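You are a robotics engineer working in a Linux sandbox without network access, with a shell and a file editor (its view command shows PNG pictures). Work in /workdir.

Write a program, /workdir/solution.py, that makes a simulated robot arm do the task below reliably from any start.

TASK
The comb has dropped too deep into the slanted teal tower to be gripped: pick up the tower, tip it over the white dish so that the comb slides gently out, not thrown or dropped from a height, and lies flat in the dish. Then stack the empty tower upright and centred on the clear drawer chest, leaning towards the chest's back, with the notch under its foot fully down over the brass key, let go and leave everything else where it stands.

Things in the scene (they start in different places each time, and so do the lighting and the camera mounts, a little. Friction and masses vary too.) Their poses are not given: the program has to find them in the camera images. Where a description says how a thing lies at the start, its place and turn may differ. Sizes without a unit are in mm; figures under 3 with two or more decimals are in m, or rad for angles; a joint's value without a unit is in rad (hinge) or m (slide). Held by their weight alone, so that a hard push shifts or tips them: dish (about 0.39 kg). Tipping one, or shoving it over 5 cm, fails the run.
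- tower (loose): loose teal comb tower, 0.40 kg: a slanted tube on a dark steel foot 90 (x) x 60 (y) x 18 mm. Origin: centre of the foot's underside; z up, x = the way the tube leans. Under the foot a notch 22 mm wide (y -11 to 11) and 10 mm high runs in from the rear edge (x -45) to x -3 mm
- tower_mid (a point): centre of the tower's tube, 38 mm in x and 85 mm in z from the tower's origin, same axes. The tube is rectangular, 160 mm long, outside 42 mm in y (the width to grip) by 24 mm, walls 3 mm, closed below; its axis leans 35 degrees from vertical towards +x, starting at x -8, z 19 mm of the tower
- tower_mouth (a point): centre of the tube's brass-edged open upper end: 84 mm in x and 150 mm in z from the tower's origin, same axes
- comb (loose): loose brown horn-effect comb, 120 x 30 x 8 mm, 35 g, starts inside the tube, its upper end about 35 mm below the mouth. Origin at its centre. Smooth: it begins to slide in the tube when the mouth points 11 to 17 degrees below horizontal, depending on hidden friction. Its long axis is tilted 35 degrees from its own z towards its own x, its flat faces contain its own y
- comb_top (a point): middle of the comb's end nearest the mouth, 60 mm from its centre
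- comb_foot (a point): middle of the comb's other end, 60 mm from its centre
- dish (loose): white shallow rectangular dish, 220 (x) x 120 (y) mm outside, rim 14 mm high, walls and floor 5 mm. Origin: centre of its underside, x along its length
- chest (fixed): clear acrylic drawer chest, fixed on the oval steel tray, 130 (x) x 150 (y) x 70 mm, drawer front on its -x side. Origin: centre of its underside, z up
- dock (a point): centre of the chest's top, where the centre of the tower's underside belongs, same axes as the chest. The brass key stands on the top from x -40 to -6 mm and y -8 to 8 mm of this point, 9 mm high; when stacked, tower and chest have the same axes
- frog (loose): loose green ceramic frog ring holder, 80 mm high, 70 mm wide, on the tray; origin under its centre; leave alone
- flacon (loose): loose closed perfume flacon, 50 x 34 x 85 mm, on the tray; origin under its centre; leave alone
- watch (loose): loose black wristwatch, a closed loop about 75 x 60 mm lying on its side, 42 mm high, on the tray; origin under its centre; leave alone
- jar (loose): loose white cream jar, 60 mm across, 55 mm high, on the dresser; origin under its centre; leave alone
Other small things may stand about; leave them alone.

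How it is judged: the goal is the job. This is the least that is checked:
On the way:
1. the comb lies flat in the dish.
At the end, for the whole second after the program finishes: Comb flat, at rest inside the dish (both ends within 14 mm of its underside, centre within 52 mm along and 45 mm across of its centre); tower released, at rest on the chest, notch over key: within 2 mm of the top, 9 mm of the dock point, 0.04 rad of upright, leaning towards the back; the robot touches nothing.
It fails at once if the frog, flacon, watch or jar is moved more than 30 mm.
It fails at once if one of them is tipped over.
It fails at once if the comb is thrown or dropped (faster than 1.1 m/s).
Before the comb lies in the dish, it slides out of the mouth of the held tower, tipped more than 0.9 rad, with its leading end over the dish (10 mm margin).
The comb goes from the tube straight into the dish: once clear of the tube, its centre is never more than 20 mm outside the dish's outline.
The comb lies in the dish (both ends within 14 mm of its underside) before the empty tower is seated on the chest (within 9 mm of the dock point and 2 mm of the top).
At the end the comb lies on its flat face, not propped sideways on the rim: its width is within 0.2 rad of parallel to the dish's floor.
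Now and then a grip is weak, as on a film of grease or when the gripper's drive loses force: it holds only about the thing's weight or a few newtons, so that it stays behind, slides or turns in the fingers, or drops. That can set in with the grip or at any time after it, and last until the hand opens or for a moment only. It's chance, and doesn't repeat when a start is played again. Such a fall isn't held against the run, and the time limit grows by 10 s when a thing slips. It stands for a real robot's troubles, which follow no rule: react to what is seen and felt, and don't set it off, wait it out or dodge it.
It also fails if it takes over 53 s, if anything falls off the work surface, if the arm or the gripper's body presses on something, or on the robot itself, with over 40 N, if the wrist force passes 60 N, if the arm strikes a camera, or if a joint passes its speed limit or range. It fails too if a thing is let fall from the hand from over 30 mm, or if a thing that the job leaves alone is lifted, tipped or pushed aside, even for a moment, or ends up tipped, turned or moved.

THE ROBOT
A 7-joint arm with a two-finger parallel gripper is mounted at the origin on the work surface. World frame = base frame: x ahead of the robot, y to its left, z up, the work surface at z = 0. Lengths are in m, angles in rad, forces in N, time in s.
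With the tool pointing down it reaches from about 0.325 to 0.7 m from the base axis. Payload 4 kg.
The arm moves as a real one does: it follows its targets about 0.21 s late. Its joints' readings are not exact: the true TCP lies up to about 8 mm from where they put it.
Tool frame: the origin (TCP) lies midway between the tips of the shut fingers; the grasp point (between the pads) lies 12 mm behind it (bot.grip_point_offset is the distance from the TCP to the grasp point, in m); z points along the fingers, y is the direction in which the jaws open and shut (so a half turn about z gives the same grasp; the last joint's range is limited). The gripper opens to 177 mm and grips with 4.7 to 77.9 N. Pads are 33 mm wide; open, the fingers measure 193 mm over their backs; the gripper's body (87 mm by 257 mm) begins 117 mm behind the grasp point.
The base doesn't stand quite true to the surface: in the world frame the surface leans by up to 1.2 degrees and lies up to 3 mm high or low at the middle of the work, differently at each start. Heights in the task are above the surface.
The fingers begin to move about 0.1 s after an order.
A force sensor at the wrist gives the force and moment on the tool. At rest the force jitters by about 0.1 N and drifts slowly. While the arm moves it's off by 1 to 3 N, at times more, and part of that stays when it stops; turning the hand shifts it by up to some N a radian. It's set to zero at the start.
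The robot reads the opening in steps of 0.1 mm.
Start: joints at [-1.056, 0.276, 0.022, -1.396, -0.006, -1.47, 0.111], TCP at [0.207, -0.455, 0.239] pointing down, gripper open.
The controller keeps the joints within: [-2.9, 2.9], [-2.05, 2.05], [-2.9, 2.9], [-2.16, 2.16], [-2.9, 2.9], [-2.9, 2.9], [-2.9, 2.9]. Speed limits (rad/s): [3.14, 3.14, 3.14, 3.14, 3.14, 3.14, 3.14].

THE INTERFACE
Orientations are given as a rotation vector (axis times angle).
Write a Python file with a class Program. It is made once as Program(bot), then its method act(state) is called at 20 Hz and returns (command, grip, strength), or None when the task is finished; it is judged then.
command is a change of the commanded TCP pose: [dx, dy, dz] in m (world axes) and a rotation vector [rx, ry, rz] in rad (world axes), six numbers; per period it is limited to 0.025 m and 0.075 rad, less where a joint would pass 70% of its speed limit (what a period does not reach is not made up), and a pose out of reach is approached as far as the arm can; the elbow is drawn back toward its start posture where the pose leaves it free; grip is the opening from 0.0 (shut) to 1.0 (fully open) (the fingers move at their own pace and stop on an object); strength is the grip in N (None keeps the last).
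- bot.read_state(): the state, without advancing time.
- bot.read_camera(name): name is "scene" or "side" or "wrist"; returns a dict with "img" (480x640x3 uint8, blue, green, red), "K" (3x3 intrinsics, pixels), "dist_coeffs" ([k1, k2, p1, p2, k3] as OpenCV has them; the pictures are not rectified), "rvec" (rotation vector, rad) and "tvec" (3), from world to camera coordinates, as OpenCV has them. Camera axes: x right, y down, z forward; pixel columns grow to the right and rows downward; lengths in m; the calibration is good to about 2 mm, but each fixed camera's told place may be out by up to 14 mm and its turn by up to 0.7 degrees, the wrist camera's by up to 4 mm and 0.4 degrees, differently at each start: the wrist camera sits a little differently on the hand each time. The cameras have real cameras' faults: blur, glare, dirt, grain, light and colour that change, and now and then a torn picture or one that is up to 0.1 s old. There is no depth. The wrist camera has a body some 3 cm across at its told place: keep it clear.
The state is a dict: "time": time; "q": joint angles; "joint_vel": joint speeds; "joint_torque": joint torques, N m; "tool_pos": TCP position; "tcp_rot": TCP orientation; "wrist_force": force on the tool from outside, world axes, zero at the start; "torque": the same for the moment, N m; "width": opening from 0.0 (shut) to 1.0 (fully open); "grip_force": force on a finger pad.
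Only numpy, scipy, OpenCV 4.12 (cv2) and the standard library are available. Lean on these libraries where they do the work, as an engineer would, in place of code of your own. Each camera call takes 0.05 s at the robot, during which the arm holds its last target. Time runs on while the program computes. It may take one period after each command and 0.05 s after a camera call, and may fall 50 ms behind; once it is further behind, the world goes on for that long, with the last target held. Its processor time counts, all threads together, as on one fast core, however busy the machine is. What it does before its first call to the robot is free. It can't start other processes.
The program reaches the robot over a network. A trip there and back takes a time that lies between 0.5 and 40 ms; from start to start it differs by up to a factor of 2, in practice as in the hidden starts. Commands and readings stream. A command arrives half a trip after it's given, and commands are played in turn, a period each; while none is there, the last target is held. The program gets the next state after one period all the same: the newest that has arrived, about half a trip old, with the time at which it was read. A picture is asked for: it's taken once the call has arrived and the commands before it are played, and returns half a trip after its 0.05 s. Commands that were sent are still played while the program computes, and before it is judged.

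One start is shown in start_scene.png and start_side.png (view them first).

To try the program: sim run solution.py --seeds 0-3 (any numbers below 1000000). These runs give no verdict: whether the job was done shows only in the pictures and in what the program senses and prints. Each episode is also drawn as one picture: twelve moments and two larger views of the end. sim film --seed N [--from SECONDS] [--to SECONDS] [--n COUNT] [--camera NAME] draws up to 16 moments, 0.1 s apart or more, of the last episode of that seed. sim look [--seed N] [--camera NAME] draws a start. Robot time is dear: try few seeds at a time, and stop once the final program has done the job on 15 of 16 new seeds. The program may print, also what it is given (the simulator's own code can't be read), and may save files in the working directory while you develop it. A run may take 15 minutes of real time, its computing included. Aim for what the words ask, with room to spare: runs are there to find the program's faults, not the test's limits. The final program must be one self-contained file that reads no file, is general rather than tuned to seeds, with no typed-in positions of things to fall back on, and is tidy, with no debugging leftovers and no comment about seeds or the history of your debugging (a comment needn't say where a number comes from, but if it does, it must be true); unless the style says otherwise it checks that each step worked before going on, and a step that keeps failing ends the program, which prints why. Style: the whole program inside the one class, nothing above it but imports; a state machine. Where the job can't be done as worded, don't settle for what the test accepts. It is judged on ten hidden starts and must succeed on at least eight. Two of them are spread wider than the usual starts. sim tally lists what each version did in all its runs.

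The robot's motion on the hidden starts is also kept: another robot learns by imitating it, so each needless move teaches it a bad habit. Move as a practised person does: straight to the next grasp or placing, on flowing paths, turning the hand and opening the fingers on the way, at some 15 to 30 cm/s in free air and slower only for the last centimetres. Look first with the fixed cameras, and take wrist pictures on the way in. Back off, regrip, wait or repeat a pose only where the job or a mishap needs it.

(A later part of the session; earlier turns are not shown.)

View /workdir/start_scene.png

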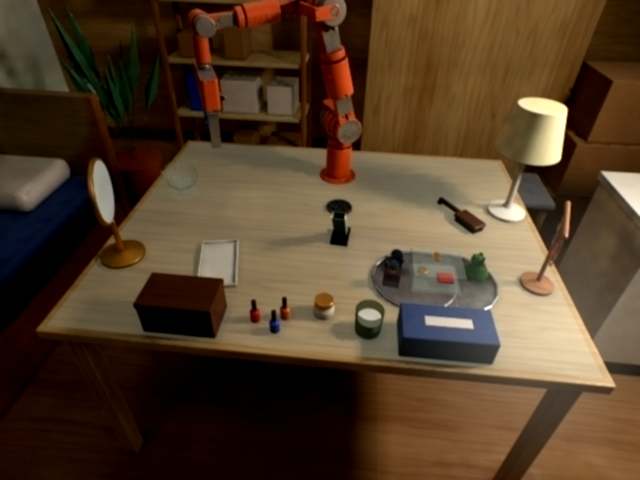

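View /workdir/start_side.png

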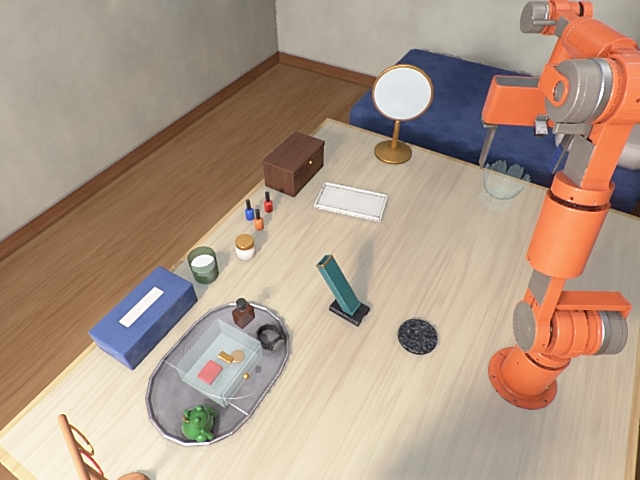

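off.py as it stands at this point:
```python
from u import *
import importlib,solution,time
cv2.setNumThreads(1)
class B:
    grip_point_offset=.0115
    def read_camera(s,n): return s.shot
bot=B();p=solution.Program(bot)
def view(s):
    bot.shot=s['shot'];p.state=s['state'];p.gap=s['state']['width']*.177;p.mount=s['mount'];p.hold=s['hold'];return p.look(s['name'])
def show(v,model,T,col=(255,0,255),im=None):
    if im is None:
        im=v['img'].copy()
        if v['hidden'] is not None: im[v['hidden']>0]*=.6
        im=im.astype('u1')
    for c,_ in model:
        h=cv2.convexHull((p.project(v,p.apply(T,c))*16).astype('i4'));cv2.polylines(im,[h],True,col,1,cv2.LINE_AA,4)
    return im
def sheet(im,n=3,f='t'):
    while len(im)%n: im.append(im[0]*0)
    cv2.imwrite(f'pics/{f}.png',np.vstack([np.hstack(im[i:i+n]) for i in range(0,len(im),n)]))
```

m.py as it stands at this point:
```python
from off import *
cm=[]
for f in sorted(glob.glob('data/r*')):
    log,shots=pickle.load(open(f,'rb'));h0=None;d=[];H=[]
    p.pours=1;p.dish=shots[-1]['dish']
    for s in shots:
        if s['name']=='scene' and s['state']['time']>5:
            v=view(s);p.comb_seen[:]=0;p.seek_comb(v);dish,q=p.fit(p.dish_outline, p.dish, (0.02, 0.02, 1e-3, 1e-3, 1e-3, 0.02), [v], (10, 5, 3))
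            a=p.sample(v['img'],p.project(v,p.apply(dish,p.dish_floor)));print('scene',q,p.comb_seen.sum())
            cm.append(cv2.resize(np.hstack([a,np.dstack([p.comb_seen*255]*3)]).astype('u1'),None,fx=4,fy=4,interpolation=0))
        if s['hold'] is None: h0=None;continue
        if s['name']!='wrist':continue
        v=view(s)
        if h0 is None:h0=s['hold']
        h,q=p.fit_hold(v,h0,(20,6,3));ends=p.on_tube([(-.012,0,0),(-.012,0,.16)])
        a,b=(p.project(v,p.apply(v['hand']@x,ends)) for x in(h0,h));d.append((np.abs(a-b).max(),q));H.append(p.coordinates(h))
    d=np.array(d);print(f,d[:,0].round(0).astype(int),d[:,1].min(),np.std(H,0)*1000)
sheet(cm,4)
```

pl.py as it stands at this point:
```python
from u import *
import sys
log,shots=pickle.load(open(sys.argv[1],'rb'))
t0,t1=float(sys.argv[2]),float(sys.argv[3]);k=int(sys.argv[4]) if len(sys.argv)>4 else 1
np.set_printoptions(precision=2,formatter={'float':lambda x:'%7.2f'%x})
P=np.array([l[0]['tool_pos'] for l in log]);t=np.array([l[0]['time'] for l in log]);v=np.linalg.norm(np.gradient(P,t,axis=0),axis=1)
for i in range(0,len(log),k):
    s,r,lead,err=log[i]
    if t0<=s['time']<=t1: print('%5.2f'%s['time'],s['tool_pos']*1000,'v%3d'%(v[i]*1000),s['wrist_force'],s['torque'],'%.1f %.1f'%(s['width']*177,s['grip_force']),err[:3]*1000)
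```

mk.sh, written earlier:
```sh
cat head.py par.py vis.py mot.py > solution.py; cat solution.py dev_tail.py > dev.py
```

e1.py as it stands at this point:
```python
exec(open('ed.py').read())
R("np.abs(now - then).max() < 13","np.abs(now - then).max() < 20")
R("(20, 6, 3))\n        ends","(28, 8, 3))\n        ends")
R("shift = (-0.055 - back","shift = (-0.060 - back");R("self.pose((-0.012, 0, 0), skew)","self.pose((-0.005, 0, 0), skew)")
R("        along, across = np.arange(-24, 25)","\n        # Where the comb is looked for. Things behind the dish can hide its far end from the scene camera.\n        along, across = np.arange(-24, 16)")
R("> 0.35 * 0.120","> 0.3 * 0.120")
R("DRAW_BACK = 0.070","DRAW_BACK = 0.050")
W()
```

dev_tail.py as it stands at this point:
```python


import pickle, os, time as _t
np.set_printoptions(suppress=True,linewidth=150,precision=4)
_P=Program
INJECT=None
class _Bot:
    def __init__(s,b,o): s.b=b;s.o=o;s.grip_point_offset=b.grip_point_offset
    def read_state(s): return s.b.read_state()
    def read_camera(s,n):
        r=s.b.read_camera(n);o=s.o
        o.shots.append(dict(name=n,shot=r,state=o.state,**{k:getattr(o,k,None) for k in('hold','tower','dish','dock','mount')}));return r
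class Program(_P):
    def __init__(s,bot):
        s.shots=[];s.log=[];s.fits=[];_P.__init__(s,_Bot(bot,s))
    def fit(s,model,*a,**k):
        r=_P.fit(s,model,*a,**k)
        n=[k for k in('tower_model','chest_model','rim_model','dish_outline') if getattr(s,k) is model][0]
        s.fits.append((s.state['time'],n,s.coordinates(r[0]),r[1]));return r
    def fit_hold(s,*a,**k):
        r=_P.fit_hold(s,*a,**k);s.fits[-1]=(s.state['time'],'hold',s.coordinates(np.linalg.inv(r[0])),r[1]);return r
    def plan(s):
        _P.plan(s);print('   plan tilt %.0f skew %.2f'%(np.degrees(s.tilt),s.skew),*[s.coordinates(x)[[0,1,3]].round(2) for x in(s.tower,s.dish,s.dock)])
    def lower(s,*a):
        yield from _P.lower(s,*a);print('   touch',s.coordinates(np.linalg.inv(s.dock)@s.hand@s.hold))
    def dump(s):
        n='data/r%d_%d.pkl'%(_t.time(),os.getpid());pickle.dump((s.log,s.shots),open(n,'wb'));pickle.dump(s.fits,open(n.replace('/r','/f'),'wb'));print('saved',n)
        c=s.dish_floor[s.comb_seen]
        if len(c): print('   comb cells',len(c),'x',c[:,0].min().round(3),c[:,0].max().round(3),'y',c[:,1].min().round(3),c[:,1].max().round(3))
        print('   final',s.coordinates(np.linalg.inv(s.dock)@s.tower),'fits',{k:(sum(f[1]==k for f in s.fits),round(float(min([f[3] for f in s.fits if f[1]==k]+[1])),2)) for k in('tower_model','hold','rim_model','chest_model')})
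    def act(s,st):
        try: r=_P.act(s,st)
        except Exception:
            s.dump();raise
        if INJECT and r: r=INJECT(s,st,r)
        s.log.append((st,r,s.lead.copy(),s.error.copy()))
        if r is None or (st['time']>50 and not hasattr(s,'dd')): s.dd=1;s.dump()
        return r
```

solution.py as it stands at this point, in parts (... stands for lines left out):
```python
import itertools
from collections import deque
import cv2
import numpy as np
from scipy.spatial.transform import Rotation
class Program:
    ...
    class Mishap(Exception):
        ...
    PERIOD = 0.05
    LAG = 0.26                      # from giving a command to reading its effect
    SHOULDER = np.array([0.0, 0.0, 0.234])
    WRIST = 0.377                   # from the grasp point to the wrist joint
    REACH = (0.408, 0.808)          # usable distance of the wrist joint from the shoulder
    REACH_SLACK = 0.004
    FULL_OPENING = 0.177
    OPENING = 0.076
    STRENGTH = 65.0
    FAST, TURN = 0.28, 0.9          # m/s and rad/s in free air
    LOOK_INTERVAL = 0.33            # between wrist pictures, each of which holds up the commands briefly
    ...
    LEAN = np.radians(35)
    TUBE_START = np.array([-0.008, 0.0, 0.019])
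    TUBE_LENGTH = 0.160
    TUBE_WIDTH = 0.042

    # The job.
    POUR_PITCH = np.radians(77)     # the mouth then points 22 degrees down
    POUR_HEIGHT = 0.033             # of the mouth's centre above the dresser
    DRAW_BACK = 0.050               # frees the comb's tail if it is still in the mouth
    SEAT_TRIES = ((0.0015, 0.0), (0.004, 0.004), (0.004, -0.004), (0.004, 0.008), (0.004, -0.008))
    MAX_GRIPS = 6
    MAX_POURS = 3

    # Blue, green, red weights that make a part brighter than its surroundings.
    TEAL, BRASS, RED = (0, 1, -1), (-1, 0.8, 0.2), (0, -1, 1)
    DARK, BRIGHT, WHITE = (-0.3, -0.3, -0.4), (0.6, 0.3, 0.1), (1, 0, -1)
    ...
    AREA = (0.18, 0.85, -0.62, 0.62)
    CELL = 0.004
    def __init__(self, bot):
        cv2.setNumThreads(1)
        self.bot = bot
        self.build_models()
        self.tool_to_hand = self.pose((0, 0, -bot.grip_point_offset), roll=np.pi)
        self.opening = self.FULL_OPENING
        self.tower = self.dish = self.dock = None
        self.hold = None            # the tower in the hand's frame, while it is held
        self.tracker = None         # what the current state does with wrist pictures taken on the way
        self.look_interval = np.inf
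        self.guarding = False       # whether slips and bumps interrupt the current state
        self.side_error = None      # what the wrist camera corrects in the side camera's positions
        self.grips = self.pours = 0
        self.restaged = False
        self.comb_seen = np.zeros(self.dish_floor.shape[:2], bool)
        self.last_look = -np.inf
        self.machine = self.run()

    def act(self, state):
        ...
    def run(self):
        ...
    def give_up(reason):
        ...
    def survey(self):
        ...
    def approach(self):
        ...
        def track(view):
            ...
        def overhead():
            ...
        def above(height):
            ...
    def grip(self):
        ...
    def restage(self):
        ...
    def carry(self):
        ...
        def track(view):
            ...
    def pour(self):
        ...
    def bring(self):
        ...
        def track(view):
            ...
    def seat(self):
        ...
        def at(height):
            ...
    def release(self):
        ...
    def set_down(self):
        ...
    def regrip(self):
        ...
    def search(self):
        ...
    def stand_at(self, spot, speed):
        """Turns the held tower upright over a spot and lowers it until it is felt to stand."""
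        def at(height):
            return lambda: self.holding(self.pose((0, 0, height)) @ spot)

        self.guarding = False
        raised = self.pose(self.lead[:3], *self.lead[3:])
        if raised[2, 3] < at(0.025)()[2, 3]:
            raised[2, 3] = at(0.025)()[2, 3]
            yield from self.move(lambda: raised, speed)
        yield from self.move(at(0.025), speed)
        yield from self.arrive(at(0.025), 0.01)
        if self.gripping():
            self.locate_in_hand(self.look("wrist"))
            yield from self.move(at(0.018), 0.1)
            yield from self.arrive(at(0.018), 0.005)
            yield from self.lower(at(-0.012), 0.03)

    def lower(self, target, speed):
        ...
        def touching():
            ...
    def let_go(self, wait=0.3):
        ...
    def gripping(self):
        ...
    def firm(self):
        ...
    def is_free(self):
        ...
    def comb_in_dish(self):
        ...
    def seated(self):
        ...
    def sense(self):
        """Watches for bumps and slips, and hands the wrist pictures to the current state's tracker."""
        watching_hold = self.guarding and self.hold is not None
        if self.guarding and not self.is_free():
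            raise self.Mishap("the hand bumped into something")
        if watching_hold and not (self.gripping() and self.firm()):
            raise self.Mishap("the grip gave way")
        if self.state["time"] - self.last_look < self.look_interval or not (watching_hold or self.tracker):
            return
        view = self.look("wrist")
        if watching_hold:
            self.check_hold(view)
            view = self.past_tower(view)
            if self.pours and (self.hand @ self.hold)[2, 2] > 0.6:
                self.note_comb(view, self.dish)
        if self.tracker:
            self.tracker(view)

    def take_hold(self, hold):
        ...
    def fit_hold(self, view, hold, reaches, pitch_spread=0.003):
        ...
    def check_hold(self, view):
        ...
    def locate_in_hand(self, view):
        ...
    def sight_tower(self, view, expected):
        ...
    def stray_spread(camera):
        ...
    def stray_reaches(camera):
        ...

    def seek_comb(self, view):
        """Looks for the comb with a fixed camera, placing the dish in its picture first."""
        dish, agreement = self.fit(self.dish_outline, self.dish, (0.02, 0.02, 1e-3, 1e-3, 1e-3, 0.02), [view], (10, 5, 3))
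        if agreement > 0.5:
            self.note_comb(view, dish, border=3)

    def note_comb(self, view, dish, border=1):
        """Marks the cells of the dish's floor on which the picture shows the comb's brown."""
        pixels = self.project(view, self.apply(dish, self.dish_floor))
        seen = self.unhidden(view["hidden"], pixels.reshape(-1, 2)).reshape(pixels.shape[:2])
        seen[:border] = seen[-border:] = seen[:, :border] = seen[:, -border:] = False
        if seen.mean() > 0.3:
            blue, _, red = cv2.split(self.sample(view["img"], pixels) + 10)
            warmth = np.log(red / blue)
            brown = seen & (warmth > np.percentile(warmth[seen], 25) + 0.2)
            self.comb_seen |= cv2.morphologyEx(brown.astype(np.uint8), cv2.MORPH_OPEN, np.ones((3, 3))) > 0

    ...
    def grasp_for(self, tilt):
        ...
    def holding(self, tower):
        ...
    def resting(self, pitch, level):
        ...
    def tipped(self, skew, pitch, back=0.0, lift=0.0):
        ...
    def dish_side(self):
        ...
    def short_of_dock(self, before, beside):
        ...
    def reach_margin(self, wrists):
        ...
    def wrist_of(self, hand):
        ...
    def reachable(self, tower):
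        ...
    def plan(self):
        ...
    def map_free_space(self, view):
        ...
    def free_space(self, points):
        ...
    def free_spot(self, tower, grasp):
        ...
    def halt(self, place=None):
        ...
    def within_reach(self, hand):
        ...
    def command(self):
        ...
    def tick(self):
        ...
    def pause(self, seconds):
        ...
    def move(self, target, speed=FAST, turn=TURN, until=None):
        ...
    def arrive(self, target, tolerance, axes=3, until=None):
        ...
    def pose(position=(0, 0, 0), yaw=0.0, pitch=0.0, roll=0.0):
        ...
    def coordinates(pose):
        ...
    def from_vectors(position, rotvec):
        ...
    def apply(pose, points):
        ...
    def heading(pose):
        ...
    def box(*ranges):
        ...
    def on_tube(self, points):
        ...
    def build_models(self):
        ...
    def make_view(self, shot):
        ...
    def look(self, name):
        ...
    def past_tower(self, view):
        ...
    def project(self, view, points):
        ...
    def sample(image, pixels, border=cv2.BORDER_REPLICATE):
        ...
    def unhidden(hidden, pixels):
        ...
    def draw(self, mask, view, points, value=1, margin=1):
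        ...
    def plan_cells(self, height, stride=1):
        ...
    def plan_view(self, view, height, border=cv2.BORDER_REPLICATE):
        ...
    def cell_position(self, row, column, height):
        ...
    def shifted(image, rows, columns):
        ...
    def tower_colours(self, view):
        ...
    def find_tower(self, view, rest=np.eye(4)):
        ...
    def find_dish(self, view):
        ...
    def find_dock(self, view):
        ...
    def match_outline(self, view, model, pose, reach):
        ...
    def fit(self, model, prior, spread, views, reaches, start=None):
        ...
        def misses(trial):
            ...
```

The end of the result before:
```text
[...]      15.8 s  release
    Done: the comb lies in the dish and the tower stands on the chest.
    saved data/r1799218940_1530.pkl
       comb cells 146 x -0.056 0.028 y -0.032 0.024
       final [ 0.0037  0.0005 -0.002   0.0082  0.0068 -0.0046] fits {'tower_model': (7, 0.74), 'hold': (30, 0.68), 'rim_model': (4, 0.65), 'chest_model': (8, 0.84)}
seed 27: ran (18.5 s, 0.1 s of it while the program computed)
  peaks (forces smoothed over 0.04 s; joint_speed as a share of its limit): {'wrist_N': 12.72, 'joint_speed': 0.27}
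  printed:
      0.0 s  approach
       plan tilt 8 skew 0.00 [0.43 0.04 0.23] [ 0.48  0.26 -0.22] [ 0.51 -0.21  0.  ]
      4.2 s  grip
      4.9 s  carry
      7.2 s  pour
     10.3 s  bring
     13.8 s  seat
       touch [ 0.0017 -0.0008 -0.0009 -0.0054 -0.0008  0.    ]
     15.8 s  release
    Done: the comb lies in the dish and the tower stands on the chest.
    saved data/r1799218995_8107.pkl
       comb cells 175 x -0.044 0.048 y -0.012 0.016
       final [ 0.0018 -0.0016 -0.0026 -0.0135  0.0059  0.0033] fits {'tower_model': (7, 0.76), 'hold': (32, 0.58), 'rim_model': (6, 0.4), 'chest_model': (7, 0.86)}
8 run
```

```bash
cd /workdir; grep drawn o.txt; cp $(grep "seed 22 drawn" o.txt | awk '{print $NF}') pics/z.png; sim film --seed 22 --from 7.5 --to 13.5 --n 16 --camera wrist; ls -la data
```

View /workdir/pics/z.png

```text
seed 20 drawn, picture: /workdir/pics/film_28_20.png
seed 21 drawn, picture: /workdir/pics/film_28_21.png
seed 22 drawn, picture: /workdir/pics/film_28_22.png
seed 23 drawn, picture: /workdir/pics/film_28_23.png
seed 24 drawn, picture: /workdir/pics/film_28_24.png
seed 25 drawn, picture: /workdir/pics/film_28_25.png
seed 26 drawn, picture: /workdir/pics/film_28_26.png
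seed 27 drawn, picture: /workdir/pics/film_28_27.png
picture: /workdir/pics/part_1_22.png
total 424428
drwxr-xr-x 2 agent agent     4096 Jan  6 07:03 .
drwxr-xr-x 5 agent agent     4096 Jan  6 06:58 ..
-rw-r--r-- 1 agent agent  4610559 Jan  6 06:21 c0_884.pkl
-rw-r--r-- 1 agent agent  4610559 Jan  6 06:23 c10_3499.pkl
-rw-r--r-- 1 agent agent  4610559 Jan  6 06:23 c11_3502.pkl
-rw-r--r-- 1 agent agent  4610559 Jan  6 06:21 c1_887.pkl
-rw-r--r-- 1 agent agent  4610559 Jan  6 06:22 c2_1473.pkl
-rw-r--r-- 1 agent agent  4610559 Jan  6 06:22 c3_1478.pkl
-rw-r--r-- 1 agent agent  4610559 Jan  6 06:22 c4_1476.pkl
-rw-r--r-- 1 agent agent  4610559 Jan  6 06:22 c5_1482.pkl
-rw-r--r-- 1 agent agent  4610559 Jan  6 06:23 c6_2462.pkl
-rw-r--r-- 1 agent agent  4610559 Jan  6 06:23 c7_2490.pkl
-rw-r--r-- 1 agent agent  4610559 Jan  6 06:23 c8_2493.pkl
-rw-r--r-- 1 agent agent  4610559 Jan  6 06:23 c9_2496.pkl
-rw-r--r-- 1 agent agent  9504853 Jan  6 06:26 ex.pkl
-rw-r--r-- 1 agent agent 26041820 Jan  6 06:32 ex2.pkl
-rw-r--r-- 1 agent agent     6290 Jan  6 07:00 f1799218812_25047.pkl
-rw-r--r-- 1 agent agent     5957 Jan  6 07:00 f1799218813_25041.pkl
-rw-r--r-- 1 agent agent     6401 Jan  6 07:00 f1799218818_25044.pkl
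-rw-r--r-- 1 agent agent     6179 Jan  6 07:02 f1799218938_1383.pkl
-rw-r--r-- 1 agent agent     6068 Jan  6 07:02 f1799218940_1530.pkl
-rw-r--r-- 1 agent agent     6845 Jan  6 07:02 f1799218949_1333.pkl
-rw-r--r-- 1 agent agent     6179 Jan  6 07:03 f1799218995_8107.pkl
-rw-r--r-- 1 agent agent 39896503 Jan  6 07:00 r1799218812_25047.pkl
-rw-r--r-- 1 agent agent 37115529 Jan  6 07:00 r1799218813_25041.pkl
-rw-r--r-- 1 agent agent 41756380 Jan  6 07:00 r1799218818_25044.pkl
-rw-r--r-- 1 agent agent 67108864 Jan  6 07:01 r1799218908_25045.pkl
-rw-r--r-- 1 agent agent 38049138 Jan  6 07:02 r1799218938_1383.pkl
-rw-r--r-- 1 agent agent 38040047 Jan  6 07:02 r1799218940_1530.pkl
-rw-r--r-- 1 agent agent 43625015 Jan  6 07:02 r1799218949_1333.pkl
-rw-r--r-- 1 agent agent 38045855 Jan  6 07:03 r1799218995_8107.pkl
```

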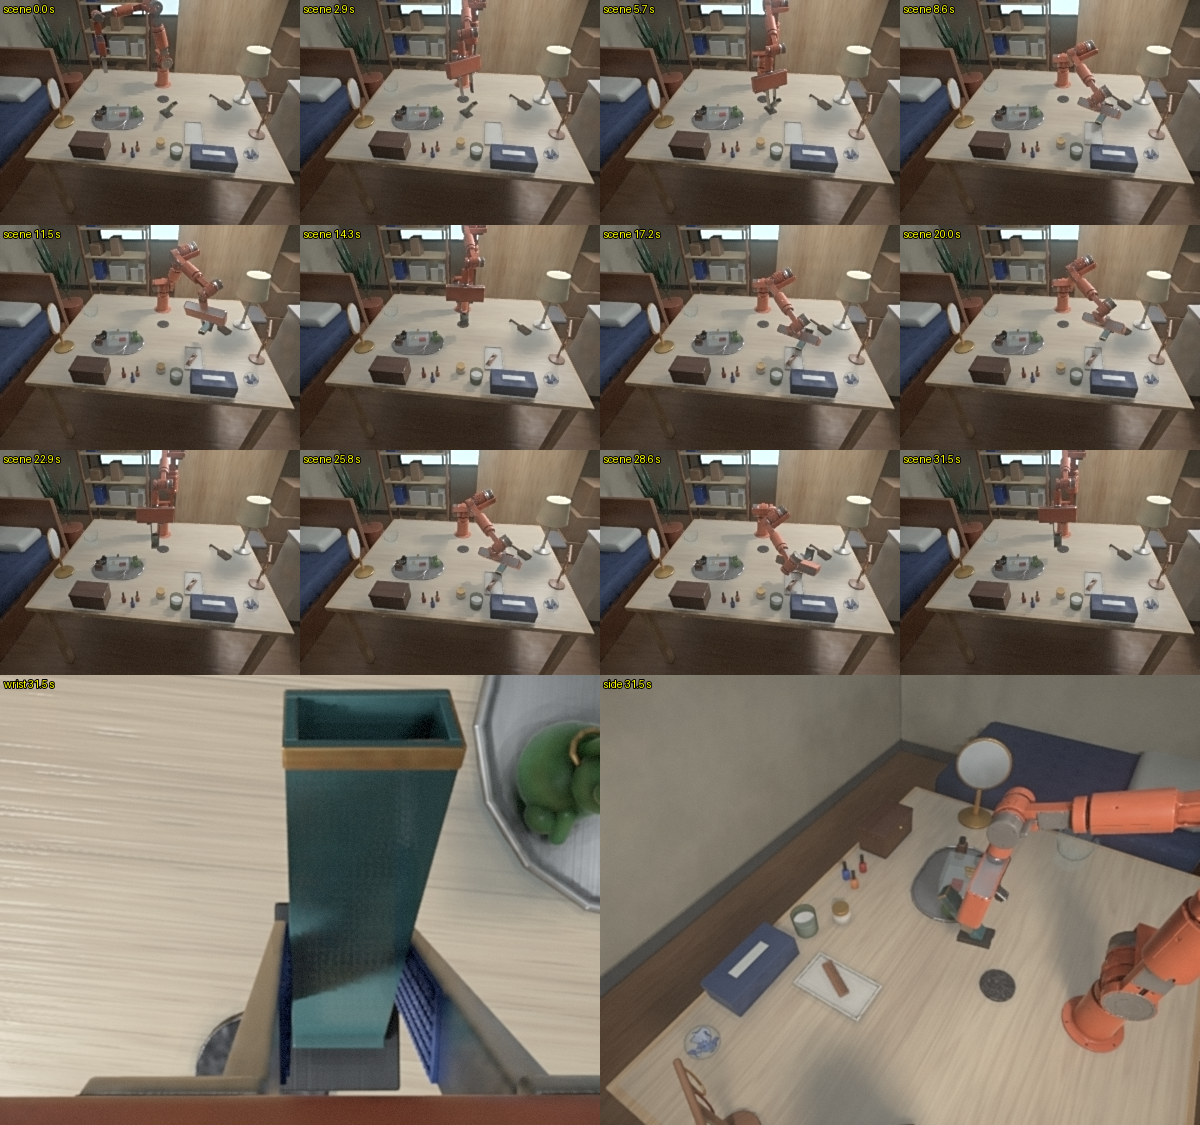

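```bash
cd /workdir; mv data/r1799218908_25045.pkl old/bad.bin; cat > m.py <<'E'
from off import *
import io
# salvage pictures from the truncated dump
class U(pickle._Unpickler): pass
u=U(open('old/bad.bin','rb'))
try:u.load()
except Exception as e: pass
sh=[o for o in u.memo.values() if isinstance(o,dict) and 'shot' in o and 'mount' in o];print(len(sh))
runs=[sh]+[pickle.load(open(f,'rb'))[1] for f in sorted(glob.glob('data/r*'))]
pickle.dump(sh,open('old/s22.pkl','wb'))
cm=[]
for shots in runs:
    for s in shots:
        if s['name']=='scene' and s['state']['time']>5:
            v=view(s);dish,q=p.fit(p.dish_outline, s['dish'], (0.02, 0.02, 1e-3, 1e-3, 1e-3, 0.02), [v], (10, 5, 3))
            c=p.project(v,s['dish'][:3,3]).astype(int);im=show(v,p.dish_outline,dish);im=show(v,p.dish_outline,s['dish'],(0,255,0),im)
            print(q,(dish-s['dish'])[:2,3]);cm.append(cv2.resize(im[c[1]-50:c[1]+50,c[0]-50:c[0]+50],None,fx=4,fy=4))
sheet(cm,4)
E
python3 m.py; python3 pl.py data/r1799218949_1333.pkl 4.6 8 1;  python3 pl.py data/r1799218813_25041.pkl 14 16.4 1
```

View /workdir/pics/t.png

```text
72
0.47368421052631576 [ 0.0141 -0.0006]
0.4574468085106383 [ 0.0104 -0.0034]
0.7647058823529411 [ 0.0016 -0.0091]
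0.9101123595505618 [ 0.0146 -0.0108]
0.8444444444444444 [-0.0181  0.0102]
0.9512195121951219 [-0.0031 -0.0045]
0.8333333333333334 [-0.0116 -0.0087]
0.6219512195121951 [0.0068 0.0045]
 4.62 [ 438.24  102.79   46.56] v 12 [   0.15   -1.37   -0.41] [  -0.02    0.17    0.04] 56.0 0.0 [  -1.76   -0.91    0.81]
 4.67 [ 438.85  103.13   46.69] v 11 [  -0.01   -1.18   -0.22] [  -0.01    0.17    0.04] 46.3 0.0 [  -1.97   -1.01    0.86]
 4.72 [ 439.34  103.15   46.73] v  9 [  -2.46   -1.92    2.98] [  -0.03    0.64    0.06] 41.6 64.9 [  -2.14   -1.12    0.92]
 4.83 [ 440.11  103.56   46.76] v  6 [  -0.48   -1.88    0.15] [  -0.06    0.44    0.10] 41.6 64.9 [  -2.28   -1.20    0.97]
 4.88 [ 440.38  103.74   46.77] v  6 [  -0.19   -1.76   -1.00] [  -0.09    0.40    0.05] 41.6 64.9 [  -2.41   -1.28    1.03]
 4.92 [ 440.59  103.97   46.78] v  7 [   0.38   -1.65   -2.45] [  -0.08    0.37    0.05] 41.6 64.9 [  -2.52   -1.32    1.07]
 4.97 [ 440.82  104.31   46.91] v 13 [   0.52   -1.22   -4.00] [  -0.03    0.35    0.04] 41.6 64.9 [  -2.58   -1.32    1.07]
 5.03 [ 441.32  104.78   47.59] v 18 [   0.52   -0.97   -3.96] [  -0.02    0.27    0.03] 41.6 64.9 [  -2.58   -1.32    1.07]
 5.08 [ 441.36  105.07   48.46] v 25 [   0.84   -0.40   -3.68] [  -0.07    0.21    0.03] 41.7 33.2 [  -2.58   -1.32    1.07]
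 5.18 [ 440.36  104.51   52.94] v 50 [  -0.30   -1.47   -4.39] [  -0.05    0.36    0.03] 41.6 65.0 [  -2.58   -1.32    1.07]
 5.23 [ 440.57  104.57   55.71] v 50 [   0.66   -0.91   -4.00] [  -0.03    0.27    0.05] 41.6 65.0 [  -2.58   -1.32    1.07]
 5.28 [ 440.73  104.68   57.94] v 39 [   0.54   -1.07   -3.15] [  -0.01    0.26    0.05] 41.6 65.0 [  -2.58   -1.32    0.97]
 5.33 [ 440.62  104.63   59.62] v 31 [   0.74   -1.43   -4.11] [  -0.02    0.29    0.05] 41.6 65.0 [  -2.58   -1.32    0.97]
 5.44 [ 440.34  104.54   62.58] v 24 [   0.26   -0.87   -4.38] [  -0.02    0.30    0.04] 41.6 65.0 [  -2.58   -1.32    0.97]
 5.49 [ 440.37  104.62   63.72] v 21 [   0.42   -0.91   -4.49] [  -0.03    0.26    0.04] 41.6 65.0 [  -2.58   -1.32    0.97]
 5.54 [ 440.17  104.75   64.71] v 20 [   0.23   -1.30   -4.38] [  -0.03    0.28    0.04] 41.6 65.0 [  -2.58   -1.32    0.97]
 5.59 [ 439.88  105.04   65.64] v 19 [   0.55   -1.32   -4.31] [  -0.03    0.28    0.04] 41.6 65.0 [  -2.58   -1.32    0.97]
 5.64 [ 439.70  105.31   66.51] v 18 [   0.26   -0.96   -4.18] [   0.02    0.31    0.05] 41.6 65.0 [  -2.58   -1.32    0.97]
 5.69 [ 439.89  105.31   67.51] v 19 [   0.60   -0.98   -4.14] [  -0.00    0.28    0.05] 41.6 65.0 [  -2.58   -1.32    0.97]
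 5.74 [ 440.21  105.36   68.38] v 13 [   0.66   -1.53   -3.37] [   0.01    0.29    0.05] 41.6 65.0 [  -2.58   -1.32    0.97]
 5.79 [ 440.59  105.43   68.63] v  5 [   0.78   -1.21   -3.54] [   0.02    0.23    0.05] 41.6 65.0 [  -2.58   -1.32    0.97]
 5.84 [ 440.56  105.39   67.94] v 21 [   0.68   -0.64   -3.96] [   0.04    0.23    0.05] 41.6 65.0 [  -2.58   -1.32    0.97]
 5.89 [ 439.93  105.04   66.59] v 32 [   0.54   -0.34   -3.86] [   0.03    0.27    0.04] 41.6 65.0 [  -2.58   -1.32    0.97]
 5.94 [ 439.36  104.65   65.05] v 29 [  -0.39   -1.45   -3.71] [  -0.02    0.38    0.04] 41.6 65.0 [  -2.58   -1.32    0.97]
 5.99 [ 439.84  104.77   63.68] v 29 [   0.38   -1.79   -4.12] [   0.00    0.29    0.06] 41.6 65.0 [  -2.58   -1.32    1.00]
 6.04 [ 440.59  105.11   62.40] v 29 [   0.59   -1.30   -3.89] [   0.03    0.26    0.05] 41.6 65.0 [  -2.58   -1.32    1.06]
 6.09 [ 441.26  105.39   61.14] v 29 [   0.41   -1.31   -3.80] [   0.02    0.30    0.05] 41.6 65.0 [  -2.58   -1.32    1.14]
 6.14 [ 441.90  105.63   59.83] v 30 [   0.66   -1.87   -3.76] [   0.04    0.20    0.06] 41.6 65.0 [  -2.58   -1.32    1.24]
 6.19 [ 441.82  105.56   58.12] v 36 [   0.42   -1.38   -4.06] [   0.04    0.24    0.05] 41.6 65.0 [  -2.58   -1.32    1.30]
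 6.24 [ 441.39  105.25   56.24] v 38 [  -0.18   -1.39   -3.58] [   0.02    0.30    0.04] 41.6 65.0 [  -2.58   -1.32    1.32]
 6.29 [ 441.07  104.99   54.40] v 36 [   0.48   -1.58   -4.02] [   0.02    0.29    0.05] 41.6 65.0 [  -2.58   -1.32    1.32]
 6.34 [ 440.93  104.82   52.67] v 34 [   0.24   -1.55   -4.28] [   0.02    0.28    0.05] 41.6 65.0 [  -2.58   -1.32    1.32]
 6.39 [ 440.84  104.67   50.99] v 32 [   0.51   -1.22   -4.01] [   0.03    0.27    0.05] 41.6 65.0 [  -2.58   -1.32    1.32]
 6.44 [ 440.89  104.51   49.46] v 18 [   0.01   -2.13    2.28] [   0.02    0.37    0.04] 41.6 65.0 [  -2.58   -1.32    1.32]
 6.49 [ 441.33  104.54   49.20] v 11 [  -5.82   -2.20   19.95] [   0.36    1.58    0.11] 41.6 65.0 [  -2.58   -1.32    1.45]
 6.54 [ 441.96  104.64   49.17] v 11 [  -5.23   -1.96   25.72] [   0.63    1.66    0.16] 41.6 65.0 [  -2.58   -1.32    1.72]
 6.59 [ 441.46  104.36   48.11] v  7 [  -1.85   -1.90   -1.64] [  -0.06    0.46    0.04] 44.8 0.0 [  -2.58   -1.32    2.03]
 6.64 [ 441.84  104.17   48.55] v  8 [   2.12   -1.32    1.17] [   0.01   -0.02    0.05] 52.5 0.0 [  -2.56   -1.32    2.51]
 6.69 [ 440.70  103.92   48.07] v 16 [  -0.38   -1.26   -1.41] [  -0.01    0.27    0.04] 61.6 0.0 [  -2.56   -1.32    2.51]
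 6.74 [ 440.26  103.86   48.31] v  8 [   0.74   -1.32    0.11] [   0.00    0.14    0.04] 70.4 0.0 [  -2.56   -1.32    2.38]
 6.85 [ 439.85  103.98   48.66] v  3 [   0.47   -1.47   -0.55] [   0.00    0.15    0.05] 75.4 0.0 [  -2.58   -1.32    2.35]
 6.90 [ 439.99  104.04   48.83] v  3 [   0.70   -1.70   -0.51] [   0.00    0.15    0.06] 75.8 0.0 [  -2.58   -1.32    2.35]
 6.95 [ 440.07  104.09   48.96] v  2 [   0.79   -1.56   -0.17] [   0.01    0.14    0.05] 76.0 0.0 [  -2.58   -1.32    2.35]
 7.00 [ 439.83  103.98   48.96] v  2 [   0.20   -1.48   -0.27] [   0.01    0.17    0.05] 76.0 0.0 [  -2.58   -1.32    2.35]
 7.05 [ 440.24  104.13   49.06] v 24 [  -0.02   -1.13   -0.07] [  -0.02    0.22    0.03] 76.0 0.0 [  -2.58   -1.32    2.35]
 7.10 [ 442.03  104.99   49.41] v 29 [   0.97   -0.79    0.67] [   0.03    0.10    0.04] 76.0 0.0 [  -2.58   -1.32    2.35]
 7.15 [ 442.83  105.54   48.95] v 15 [   1.15   -1.51   -0.38] [   0.02    0.13    0.05] 76.0 0.0 [  -2.58   -1.32    2.35]
 7.20 [ 442.76  105.66   48.22] v 11 [   0.66   -1.52   -0.30] [  -0.01    0.19    0.05] 72.8 0.0 [  -2.58   -1.32    2.35]
 7.25 [ 442.95  105.84   47.85] v  8 [   0.23   -1.52   -0.22] [  -0.01    0.19    0.05] 65.2 0.0 [  -2.58   -1.32    2.35]
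 7.30 [ 443.22  106.08   47.69] v  7 [   0.71   -1.48   -0.44] [  -0.01    0.19    0.04] 56.0 0.0 [  -2.58   -1.32    2.35]
 7.35 [ 443.47  106.28   47.64] v  5 [   0.56   -1.55   -0.50] [  -0.03    0.18    0.04] 46.3 0.2 [  -2.58   -1.32    2.35]
 7.40 [ 443.75  105.85   47.70] v  6 [   0.41   -1.80    0.89] [  -0.18    0.34    0.00] 41.6 64.9 [  -2.58   -1.32    2.35]
 7.52 [ 443.61  106.14   47.77] v  3 [  -0.86   -1.66    2.28] [  -0.24    0.70    0.02] 41.6 64.9 [  -2.58   -1.32    2.35]
 7.57 [ 443.54  106.34   47.81] v  1 [  -0.75   -2.53    2.47] [  -0.46    0.72    0.04] 41.6 64.9 [  -2.58   -1.32    2.35]
 7.62 [ 443.53  106.27   47.87] v  2 [  -0.68   -2.25    1.81] [  -0.41    0.73    0.04] 41.6 64.9 [  -2.58   -1.32    2.35]
 7.67 [ 443.47  106.19   48.00] v  4 [  -0.00   -2.14   -0.15] [  -0.32    0.57    0.05] 41.6 64.9 [  -2.58   -1.32    2.35]
 7.72 [ 443.37  106.16   48.24] v  9 [   0.42   -1.79   -3.75] [  -0.11    0.35    0.05] 41.6 64.9 [  -2.58   -1.32    2.35]
 7.77 [ 443.02  106.27   48.87] v 24 [   1.16   -0.64   -5.10] [   0.03    0.20    0.04] 41.6 64.9 [  -2.58   -1.32    2.35]
 7.88 [ 441.78  106.16   53.71] v 57 [   0.33   -1.73   -3.82] [  -0.06    0.39    0.04] 41.6 64.9 [  -2.61   -1.32    2.35]
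 7.92 [ 442.46  106.70   56.83] v 64 [   0.74   -1.38   -3.78] [  -0.00    0.27    0.04] 41.6 64.9 [  -2.61   -1.32    2.35]
 7.97 [ 442.44  107.18   60.04] v 69 [   0.31   -1.31   -4.06] [  -0.06    0.31    0.04] 41.6 64.9 [  -2.61   -1.32    2.35]
14.00 [ 591.07 -321.29  159.71] v 50 [  -2.10   -3.08   -4.93] [  -0.05    0.36   -0.07] 41.6 65.0 [  -2.03   -0.81    0.51]
14.05 [ 591.35 -322.26  157.36] v 51 [  -2.44   -2.68   -5.61] [   0.04    0.50   -0.05] 41.6 65.0 [  -2.03   -0.81    0.51]
14.10 [ 592.28 -323.28  155.17] v 48 [  -3.42   -2.25   -6.32] [   0.04    0.54   -0.05] 41.6 65.0 [  -2.03   -0.81    0.51]
14.21 [ 595.59 -325.60  152.55] v 34 [  -2.15   -3.38   -4.61] [  -0.05    0.32   -0.05] 41.6 65.0 [  -2.03   -0.81    0.52]
14.26 [ 595.63 -325.76  150.80] v 35 [  -3.35   -2.33   -4.96] [   0.01    0.44   -0.06] 41.6 65.0 [  -2.03   -0.81    0.64]
14.31 [ 595.36 -325.72  149.01] v 34 [  -3.19   -1.74   -5.09] [   0.04    0.47   -0.05] 41.6 65.0 [  -2.03   -0.81    0.78]
14.36 [ 595.19 -325.72  147.41] v 29 [  -2.87   -2.14   -5.13] [   0.03    0.46   -0.05] 41.6 65.0 [  -2.03   -0.81    0.91]
14.41 [ 595.09 -325.73  146.02] v 26 [  -2.74   -2.33   -4.85] [   0.03    0.46   -0.06] 41.6 65.0 [  -2.03   -0.81    0.96]
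14.46 [ 594.98 -325.75  144.76] v 24 [  -2.65   -2.58   -4.52] [   0.02    0.45   -0.05] 41.6 65.0 [  -2.03   -0.81    0.96]
14.51 [ 594.88 -325.75  143.61] v 21 [  -2.81   -2.09   -4.96] [   0.03    0.46   -0.05] 41.6 65.0 [  -2.03   -0.81    0.96]
14.56 [ 594.80 -325.75  142.57] v 20 [  -3.11   -2.68   -5.13] [   0.03    0.45   -0.05] 41.6 65.0 [  -2.03   -0.81    0.96]
14.61 [ 594.74 -325.77  141.60] v 19 [  -3.16   -2.53   -5.02] [   0.02    0.46   -0.05] 41.6 65.0 [  -2.03   -0.81    0.96]
14.66 [ 594.69 -325.78  140.67] v 18 [  -3.05   -2.55   -4.69] [   0.03    0.45   -0.05] 41.6 65.0 [  -2.03   -0.81    0.96]
14.71 [ 594.66 -325.80  139.76] v 18 [  -2.83   -2.40   -4.67] [   0.03    0.45   -0.05] 41.6 65.0 [  -2.03   -0.81    0.96]
14.76 [ 594.64 -325.80  138.81] v 19 [  -2.73   -2.79   -4.69] [   0.02    0.45   -0.05] 41.6 65.0 [  -2.03   -0.81    0.96]
14.81 [ 594.60 -325.82  137.86] v 19 [  -3.19   -2.62   -5.33] [   0.03    0.46   -0.05] 41.6 65.0 [  -2.03   -0.81    0.96]
14.86 [ 594.58 -325.82  136.88] v 19 [  -3.52   -2.42   -4.79] [   0.03    0.46   -0.06] 41.6 65.0 [  -2.03   -0.82    0.96]
14.91 [ 594.57 -325.82  135.92] v 19 [  -3.53   -2.46   -5.21] [   0.03    0.46   -0.06] 41.6 65.0 [  -2.03   -0.82    0.96]
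14.96 [ 594.57 -325.83  134.95] v 19 [  -2.92   -2.59   -4.73] [   0.03    0.45   -0.05] 41.6 65.0 [  -2.03   -0.83    0.96]
15.01 [ 594.55 -325.84  133.96] v 19 [  -2.74   -2.82   -5.30] [   0.03    0.45   -0.05] 41.6 65.0 [  -2.03   -0.83    0.96]
15.06 [ 594.55 -325.84  132.99] v 19 [  -2.53   -2.62   -4.71] [   0.03    0.45   -0.05] 41.6 65.0 [  -2.03   -0.83    0.96]
15.11 [ 594.56 -325.83  132.01] v 19 [  -3.19   -2.78   -5.18] [   0.02    0.45   -0.05] 41.6 65.0 [  -2.03   -0.83    0.96]
15.16 [ 594.56 -325.84  131.05] v 19 [  -3.12   -2.94   -4.72] [   0.03    0.45   -0.05] 41.6 65.0 [  -2.03   -0.83    0.96]
15.21 [ 594.57 -325.84  130.08] v 19 [  -2.85   -2.63   -4.80] [   0.02    0.45   -0.05] 41.6 65.0 [  -2.03   -0.83    0.96]
15.26 [ 594.57 -325.85  129.11] v 19 [  -2.73   -2.77   -5.23] [   0.02    0.45   -0.05] 41.6 65.0 [  -2.03   -0.83    0.96]
15.31 [ 594.58 -325.85  128.14] v 19 [  -2.87   -2.39   -5.18] [   0.03    0.45   -0.06] 41.6 65.0 [  -2.03   -0.83    0.96]
15.36 [ 594.57 -325.86  127.17] v 19 [  -3.17   -2.43   -4.57] [   0.03    0.45   -0.05] 41.6 65.0 [  -2.03   -0.83    0.96]
15.41 [ 594.58 -325.86  126.21] v 18 [  -2.69   -2.12   -4.68] [   0.04    0.45   -0.05] 41.6 65.0 [  -2.03   -0.83    0.96]
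15.46 [ 594.63 -325.88  125.27] v 11 [  -2.86   -2.38   -3.12] [   0.10    0.44   -0.05] 41.6 65.0 [  -2.03   -0.83    0.96]
15.51 [ 594.66 -326.20  125.15] v  7 [  -4.37   -1.65    1.32] [   0.25    0.77   -0.03] 41.6 65.0 [  -2.03   -0.86    1.02]
15.56 [ 594.85 -326.55  125.01] v  7 [  -5.05   -1.21    5.90] [   0.61    0.92   -0.03] 41.6 65.0 [  -2.03   -0.92    1.15]
15.61 [ 595.22 -326.69  124.95] v  7 [  -5.91   -0.92   11.28] [   0.86    0.99    0.02] 41.6 65.0 [  -2.03   -0.96    1.33]
15.66 [ 595.58 -326.84  124.95] v 13 [  -5.59   -0.65   13.31] [   1.00    1.00    0.03] 41.6 65.0 [  -2.03   -1.02    1.60]
15.71 [ 595.85 -327.08  123.86] v 12 [  -1.91   -3.20   -1.99] [  -0.04    0.19   -0.06] 44.8 0.0 [  -2.03   -1.11    1.84]
15.76 [ 595.69 -327.14  123.77] v  5 [  -3.96   -2.25   -0.51] [   0.06    0.34   -0.05] 52.5 0.0 [  -2.03   -1.20    2.16]
15.81 [ 595.53 -327.56  123.74] v  6 [  -3.47   -1.81   -0.70] [   0.04    0.33   -0.04] 61.6 0.0 [  -2.03   -1.21    2.16]
15.86 [ 595.33 -327.58  123.52] v  3 [  -3.28   -2.12   -1.17] [   0.04    0.31   -0.05] 70.4 0.0 [  -2.03   -1.21    2.02]
15.91 [ 595.24 -327.65  123.69] v  7 [  -2.67   -2.64    0.25] [  -0.02    0.22   -0.05] 74.0 0.0 [  -2.03   -1.21    1.94]
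15.96 [ 594.71 -327.30  123.21] v  6 [  -3.00   -2.46   -1.25] [   0.03    0.31   -0.04] 75.3 0.0 [  -2.03   -1.21    1.85]
16.01 [ 594.71 -327.33  123.49] v  8 [  -2.51   -2.76    0.02] [   0.00    0.21   -0.04] 75.8 0.0 [  -2.03   -1.21    1.85]
16.06 [ 593.98 -326.93  122.95] v 15 [  -3.60   -1.97   -1.33] [   0.02    0.29   -0.04] 75.9 0.0 [  -2.03   -1.21    1.85]
16.11 [ 593.40 -326.60  123.20] v 17 [  -3.13   -2.22   -0.90] [   0.02    0.28   -0.04] 76.0 0.0 [  -2.03   -1.21    1.85]
16.16 [ 592.94 -326.32  124.18] v 41 [  -2.89   -2.07   -2.53] [   0.03    0.30   -0.04] 76.0 0.0 [  -2.03   -1.21    1.85]
16.21 [ 593.00 -326.34  127.27] v 80 [  -2.82   -2.17   -2.28] [   0.03    0.28   -0.04] 76.0 0.0 [  -2.03   -1.21    1.85]
16.26 [ 593.39 -326.58  132.24] v113 [  -2.56   -2.26   -1.32] [   0.02    0.27   -0.04] 76.0 0.0 [  -2.03   -1.21    1.85]
16.31 [ 593.81 -326.86  138.62] v139 [  -3.44   -2.41   -0.70] [   0.02    0.26   -0.05] 76.0 0.0 [  -2.03   -1.21    1.85]
16.36 [ 594.19 -327.12  146.15] v158 [  -3.15   -2.99   -0.67] [   0.02    0.27   -0.05] 76.0 0.0 [  -2.03   -1.21    1.85]
```

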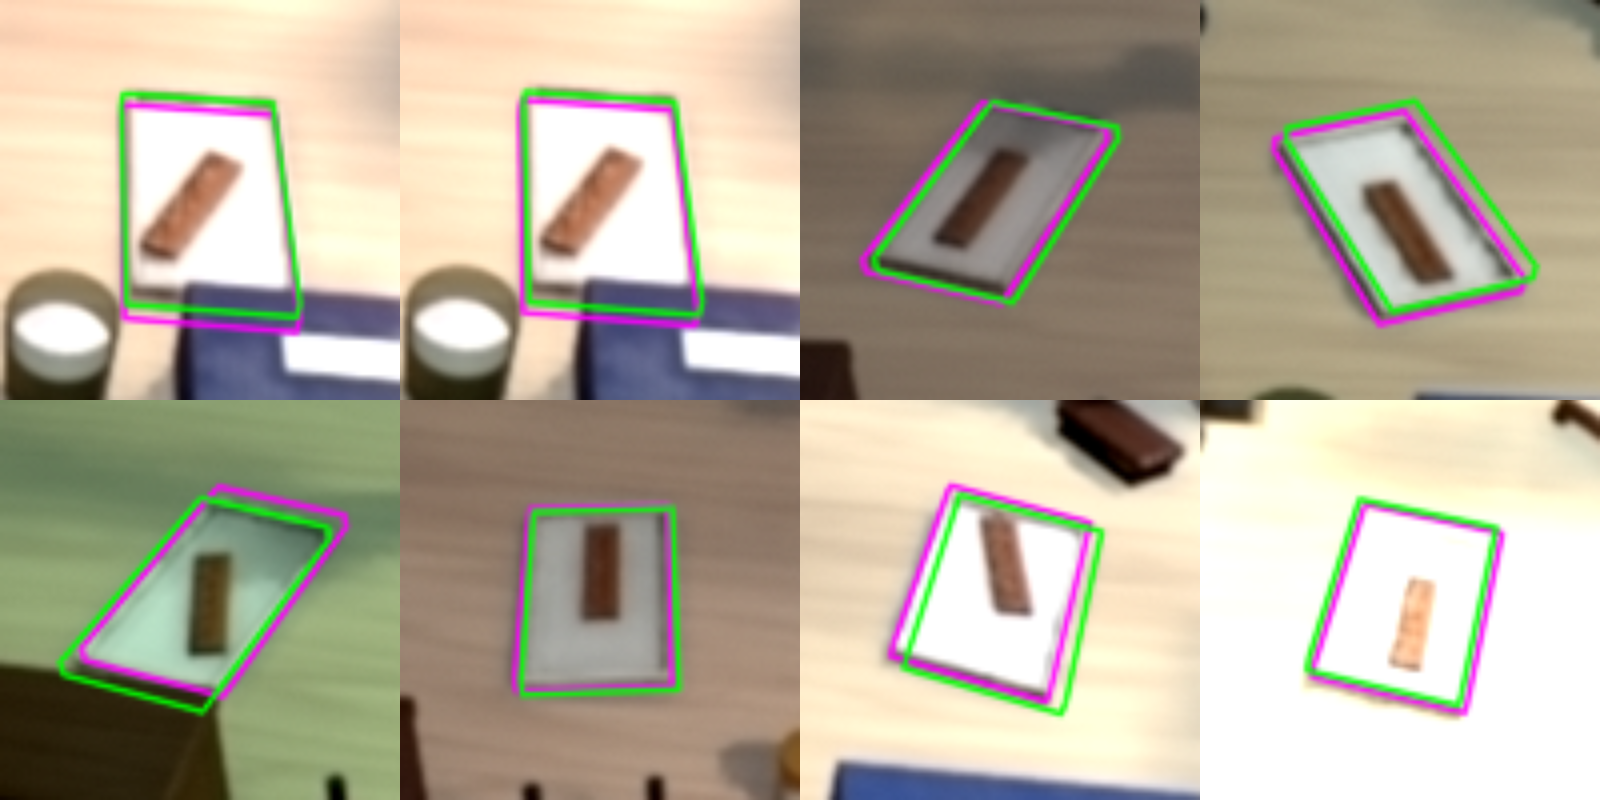

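```bash
cd /workdir; cat > e1.py <<'E'
exec(open('ed.py').read())
R("shift = (-0.060 - back","shift = (-0.020 - back");R("self.pose((-0.005, 0, 0), skew)","self.pose((-0.025, 0, 0), skew)")
R("DRAW_BACK = 0.050","DRAW_BACK = 0.065");R("POUR_HEIGHT = 0.033","POUR_HEIGHT = 0.035")
B("        dish, agreement = self.fit(self.dish_outline","    def note_comb",'''        dish, _ = self.fit(self.dish_outline, self.dish, (0.01, 0.01, 1e-3, 1e-3, 1e-3, 0.02), [view], (10, 5, 3))
        self.note_comb(view, dish, border=3)

''')
R('''        if watching_hold and not (self.gripping() and self.firm()):
            raise self.Mishap("the grip gave way")
''','''        self.slack_periods = self.slack_periods + 1 if watching_hold and not self.firm() else 0
        if watching_hold and (not self.gripping() or self.slack_periods > 2):
            raise self.Mishap("the grip gave way")
''')
R("self.grips = self.pours = 0","self.grips = self.pours = self.slack_periods = 0")
B("        raised = self.pose(self.lead[:3]","    def lower(",'''        hand = self.pose(self.lead[:3], *self.lead[3:])
        tower = hand @ self.hold
        if np.hypot(*(tower - spot)[:2, 3]) > 0.012 or tower[2, 2] < 0.98:
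            hand[2, 3] = max(hand[2, 3], at(0.025)()[2, 3])
            yield from self.move(lambda: hand, speed)
            yield from self.move(at(0.025), speed)
            yield from self.arrive(at(0.025), 0.012)
            self.locate_in_hand(self.look("wrist"))
        height = np.clip((self.hand @ self.hold - spot)[2, 3], 0, 0.014)
        yield from self.move(at(height), 0.1)
        yield from self.arrive(at(height), 0.005)
        if self.gripping():
            yield from self.lower(at(-0.012), 0.02)

''')
W()
E
python3 e1.py
python3 - <<'E'
s=open('dev_tail.py').read()
s=s.replace("pickle.dump((s.log,s.shots),open(n,'wb'));","pickle.dump((s.log,s.shots if len(s.shots)<66 else s.shots[:3]+s.shots[-62:]),open(n,'wb'));")
s=s.replace("        try: r=_P.act(s,st)","        if getattr(s,'fake',0) and st['width']<.26: st=dict(st,grip_force=65.)\n        try: r=_P.act(s,st)")
open('dev_tail.py','w').write(s)
E
cat > inj.py <<'E'

def INJECT(s,st,r):
    if s.dish is None: return r
    if not hasattr(s,'sc'):
        s.sc=min(SC,key=lambda c:np.hypot(*(s.dish[:2,3]-c[0])));s.t0=None;print('   INJECT',s.sc)
    _,kind,t,dur=s.sc;now=st['time']
    if s.t0 is None and now>=t and s.hold is not None: s.t0=now
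    s.fake=0
    if s.t0 is not None and now<s.t0+dur:
        if r[1]>0: s.t0=-1e9;return r
        if kind=='weak': s.fake=1;return r[0],r[1],4.7
        if kind=='open': s.fake=1;return r[0],.0445/.177,r[2]
    return r
E
cp inj.py i1.py; echo "SC=[((.54,.23),'weak',7.3,99),((.5,-.22),'open',5.9,.5),((.55,-.19),'open',11.9,.5),((.48,.26),'open',8.2,.6)]" >> i1.py; sh mk.sh i1.py; sim run dev.py --seeds 20,21,25,27 | tee o.txt
```

```text
seed 20: ran (27.29 s, 0.24 s of it while the program computed)
  peaks (forces smoothed over 0.04 s; joint_speed as a share of its limit): {'wrist_N': 13.64, 'joint_speed': 0.3}
  printed:
      0.0 s  survey
      0.0 s  approach
       plan tilt 12 skew -0.24 [ 0.47 -0.    0.04] [0.54 0.23 0.35] [ 0.59 -0.34 -0.05]
       INJECT ((0.54, 0.23), 'weak', 7.3, 99)
      4.1 s  grip
      4.8 s  carry
      6.8 s  pour
    Mishap: the tower slipped in the fingers
      7.8 s  set_down
      7.8 s  regrip
      8.3 s  search
     10.7 s  approach
       plan tilt 8 skew -0.08 [0.36 0.21 0.12] [0.53 0.24 0.36] [ 0.58 -0.33 -0.05]
     12.8 s  grip
     13.5 s  carry
     15.2 s  pour
     19.1 s  bring
     22.6 s  seat
       touch [ 0.0016 -0.0008 -0.0001 -0.0091 -0.001   0.0002]
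     24.6 s  release
    Done: the comb lies in the dish and the tower stands on the chest.
    saved data/r1799219262_17734.pkl
       comb cells 135 x -0.016 0.048 y -0.02 0.012
       final [ 0.0013 -0.0004 -0.0012 -0.0061  0.0033  0.0046] fits {'tower_model': (16, 0.35), 'hold': (58, 0.04), 'rim_model': (11, 0.33), 'chest_model': (8, 0.9)}
seed 21: stopped at 9.34 s: the force at the wrist passed 60 N (9.34 s, 0.25 s of it while the program computed)
  peaks (forces smoothed over 0.04 s; joint_speed as a share of its limit): {'wrist_N': 60.12, 'joint_speed': 0.31}
  printed:
      0.0 s  survey
      0.0 s  approach
       plan tilt 16 skew 0.00 [ 0.48 -0.    0.42] [ 0.5  -0.22 -0.26] [ 0.53  0.31 -0.03]
       INJECT ((0.5, -0.22), 'open', 5.9, 0.5)
      4.2 s  grip
      4.9 s  carry
    Mishap: the tower slipped in the fingers
      6.4 s  set_down
seed 25: ran (37.88 s, 1.24 s of it while the program computed)
  peaks (forces smoothed over 0.04 s; joint_speed as a share of its limit): {'wrist_N': 4.69, 'joint_speed': 0.43}
  printed:
      0.0 s  survey
      0.0 s  approach
       plan tilt 20 skew 0.00 [0.52 0.04 0.34] [ 0.55 -0.19  0.2 ] [ 0.5   0.32 -0.11]
       INJECT ((0.55, -0.19), 'open', 11.9, 0.5)
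      4.4 s  grip
      5.0 s  carry
      7.3 s  pour
     10.6 s  bring
    Mishap: the tower slipped in the fingers
     12.3 s  set_down
     14.5 s  regrip
     14.8 s  search
     16.5 s  approach
       plan tilt 12 skew 0.00 [ 0.43 -0.06  0.77] [ 0.55 -0.19  0.2 ] [ 0.5   0.32 -0.11]
    Mishap: the wrist camera does not see the tower where it was expected
     18.5 s  search
     20.0 s  approach
       plan tilt 12 skew 0.00 [ 0.43 -0.06  0.76] [ 0.55 -0.19  0.2 ] [ 0.5   0.32 -0.11]
    Mishap: the wrist camera does not see the tower where it was expected
     21.1 s  search
     22.5 s  approach
       plan tilt 20 skew 0.00 [ 0.32  0.04 -0.53] [ 0.55 -0.19  0.2 ] [ 0.5   0.32 -0.11]
    Mishap: the wrist camera does not see the tower where it was expected
     26.0 s  search
     28.6 s  approach
       plan tilt 12 skew 0.00 [ 0.43 -0.06  0.78] [ 0.55 -0.19  0.2 ] [ 0.5   0.32 -0.11]
    Mishap: the wrist camera does not see the tower where it was expected
     32.0 s  search
     33.6 s  approach
       plan tilt 20 skew 0.00 [ 0.53 -0.05  0.68] [ 0.55 -0.19  0.2 ] [ 0.5   0.32 -0.11]
    Mishap: the wrist camera does not see the tower where it was expected
     34.9 s  search
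     36.4 s  approach
    Giving up: the tower has been gripped too often without finishing
    saved data/r1799219310_17737.pkl
       comb cells 213 x -0.056 0.048 y -0.012 0.016
       final [-0.0235 -0.3879 -0.0725  0.8787  0.0044  0.0004] fits {'tower_model': (88, 0.03), 'hold': (53, 0.0), 'rim_model': (5, 0.74), 'chest_model': (1, 1.0)}
seed 27: stopped at 11.42 s: the force at the wrist passed 60 N (11.42 s, 0.18 s of it while the program computed)
  peaks (forces smoothed over 0.04 s; joint_speed as a share of its limit): {'wrist_N': 60.42, 'joint_speed': 0.27}
  printed:
      0.0 s  survey
      0.0 s  approach
       plan tilt 8 skew 0.00 [0.43 0.04 0.23] [ 0.48  0.26 -0.22] [ 0.51 -0.21  0.  ]
       INJECT ((0.48, 0.26), 'open', 8.2, 0.6)
      4.2 s  grip
      4.9 s  carry
      7.1 s  pour
    Mishap: the tower slipped in the fingers
      8.6 s  set_down
seed 20 drawn, picture: /workdir/pics/film_32_20.png
seed 21 drawn, picture: /workdir/pics/film_32_21.png
seed 25 drawn, picture: /workdir/pics/film_32_25.png
seed 27 drawn, picture: /workdir/pics/film_32_27.png
4 run
```

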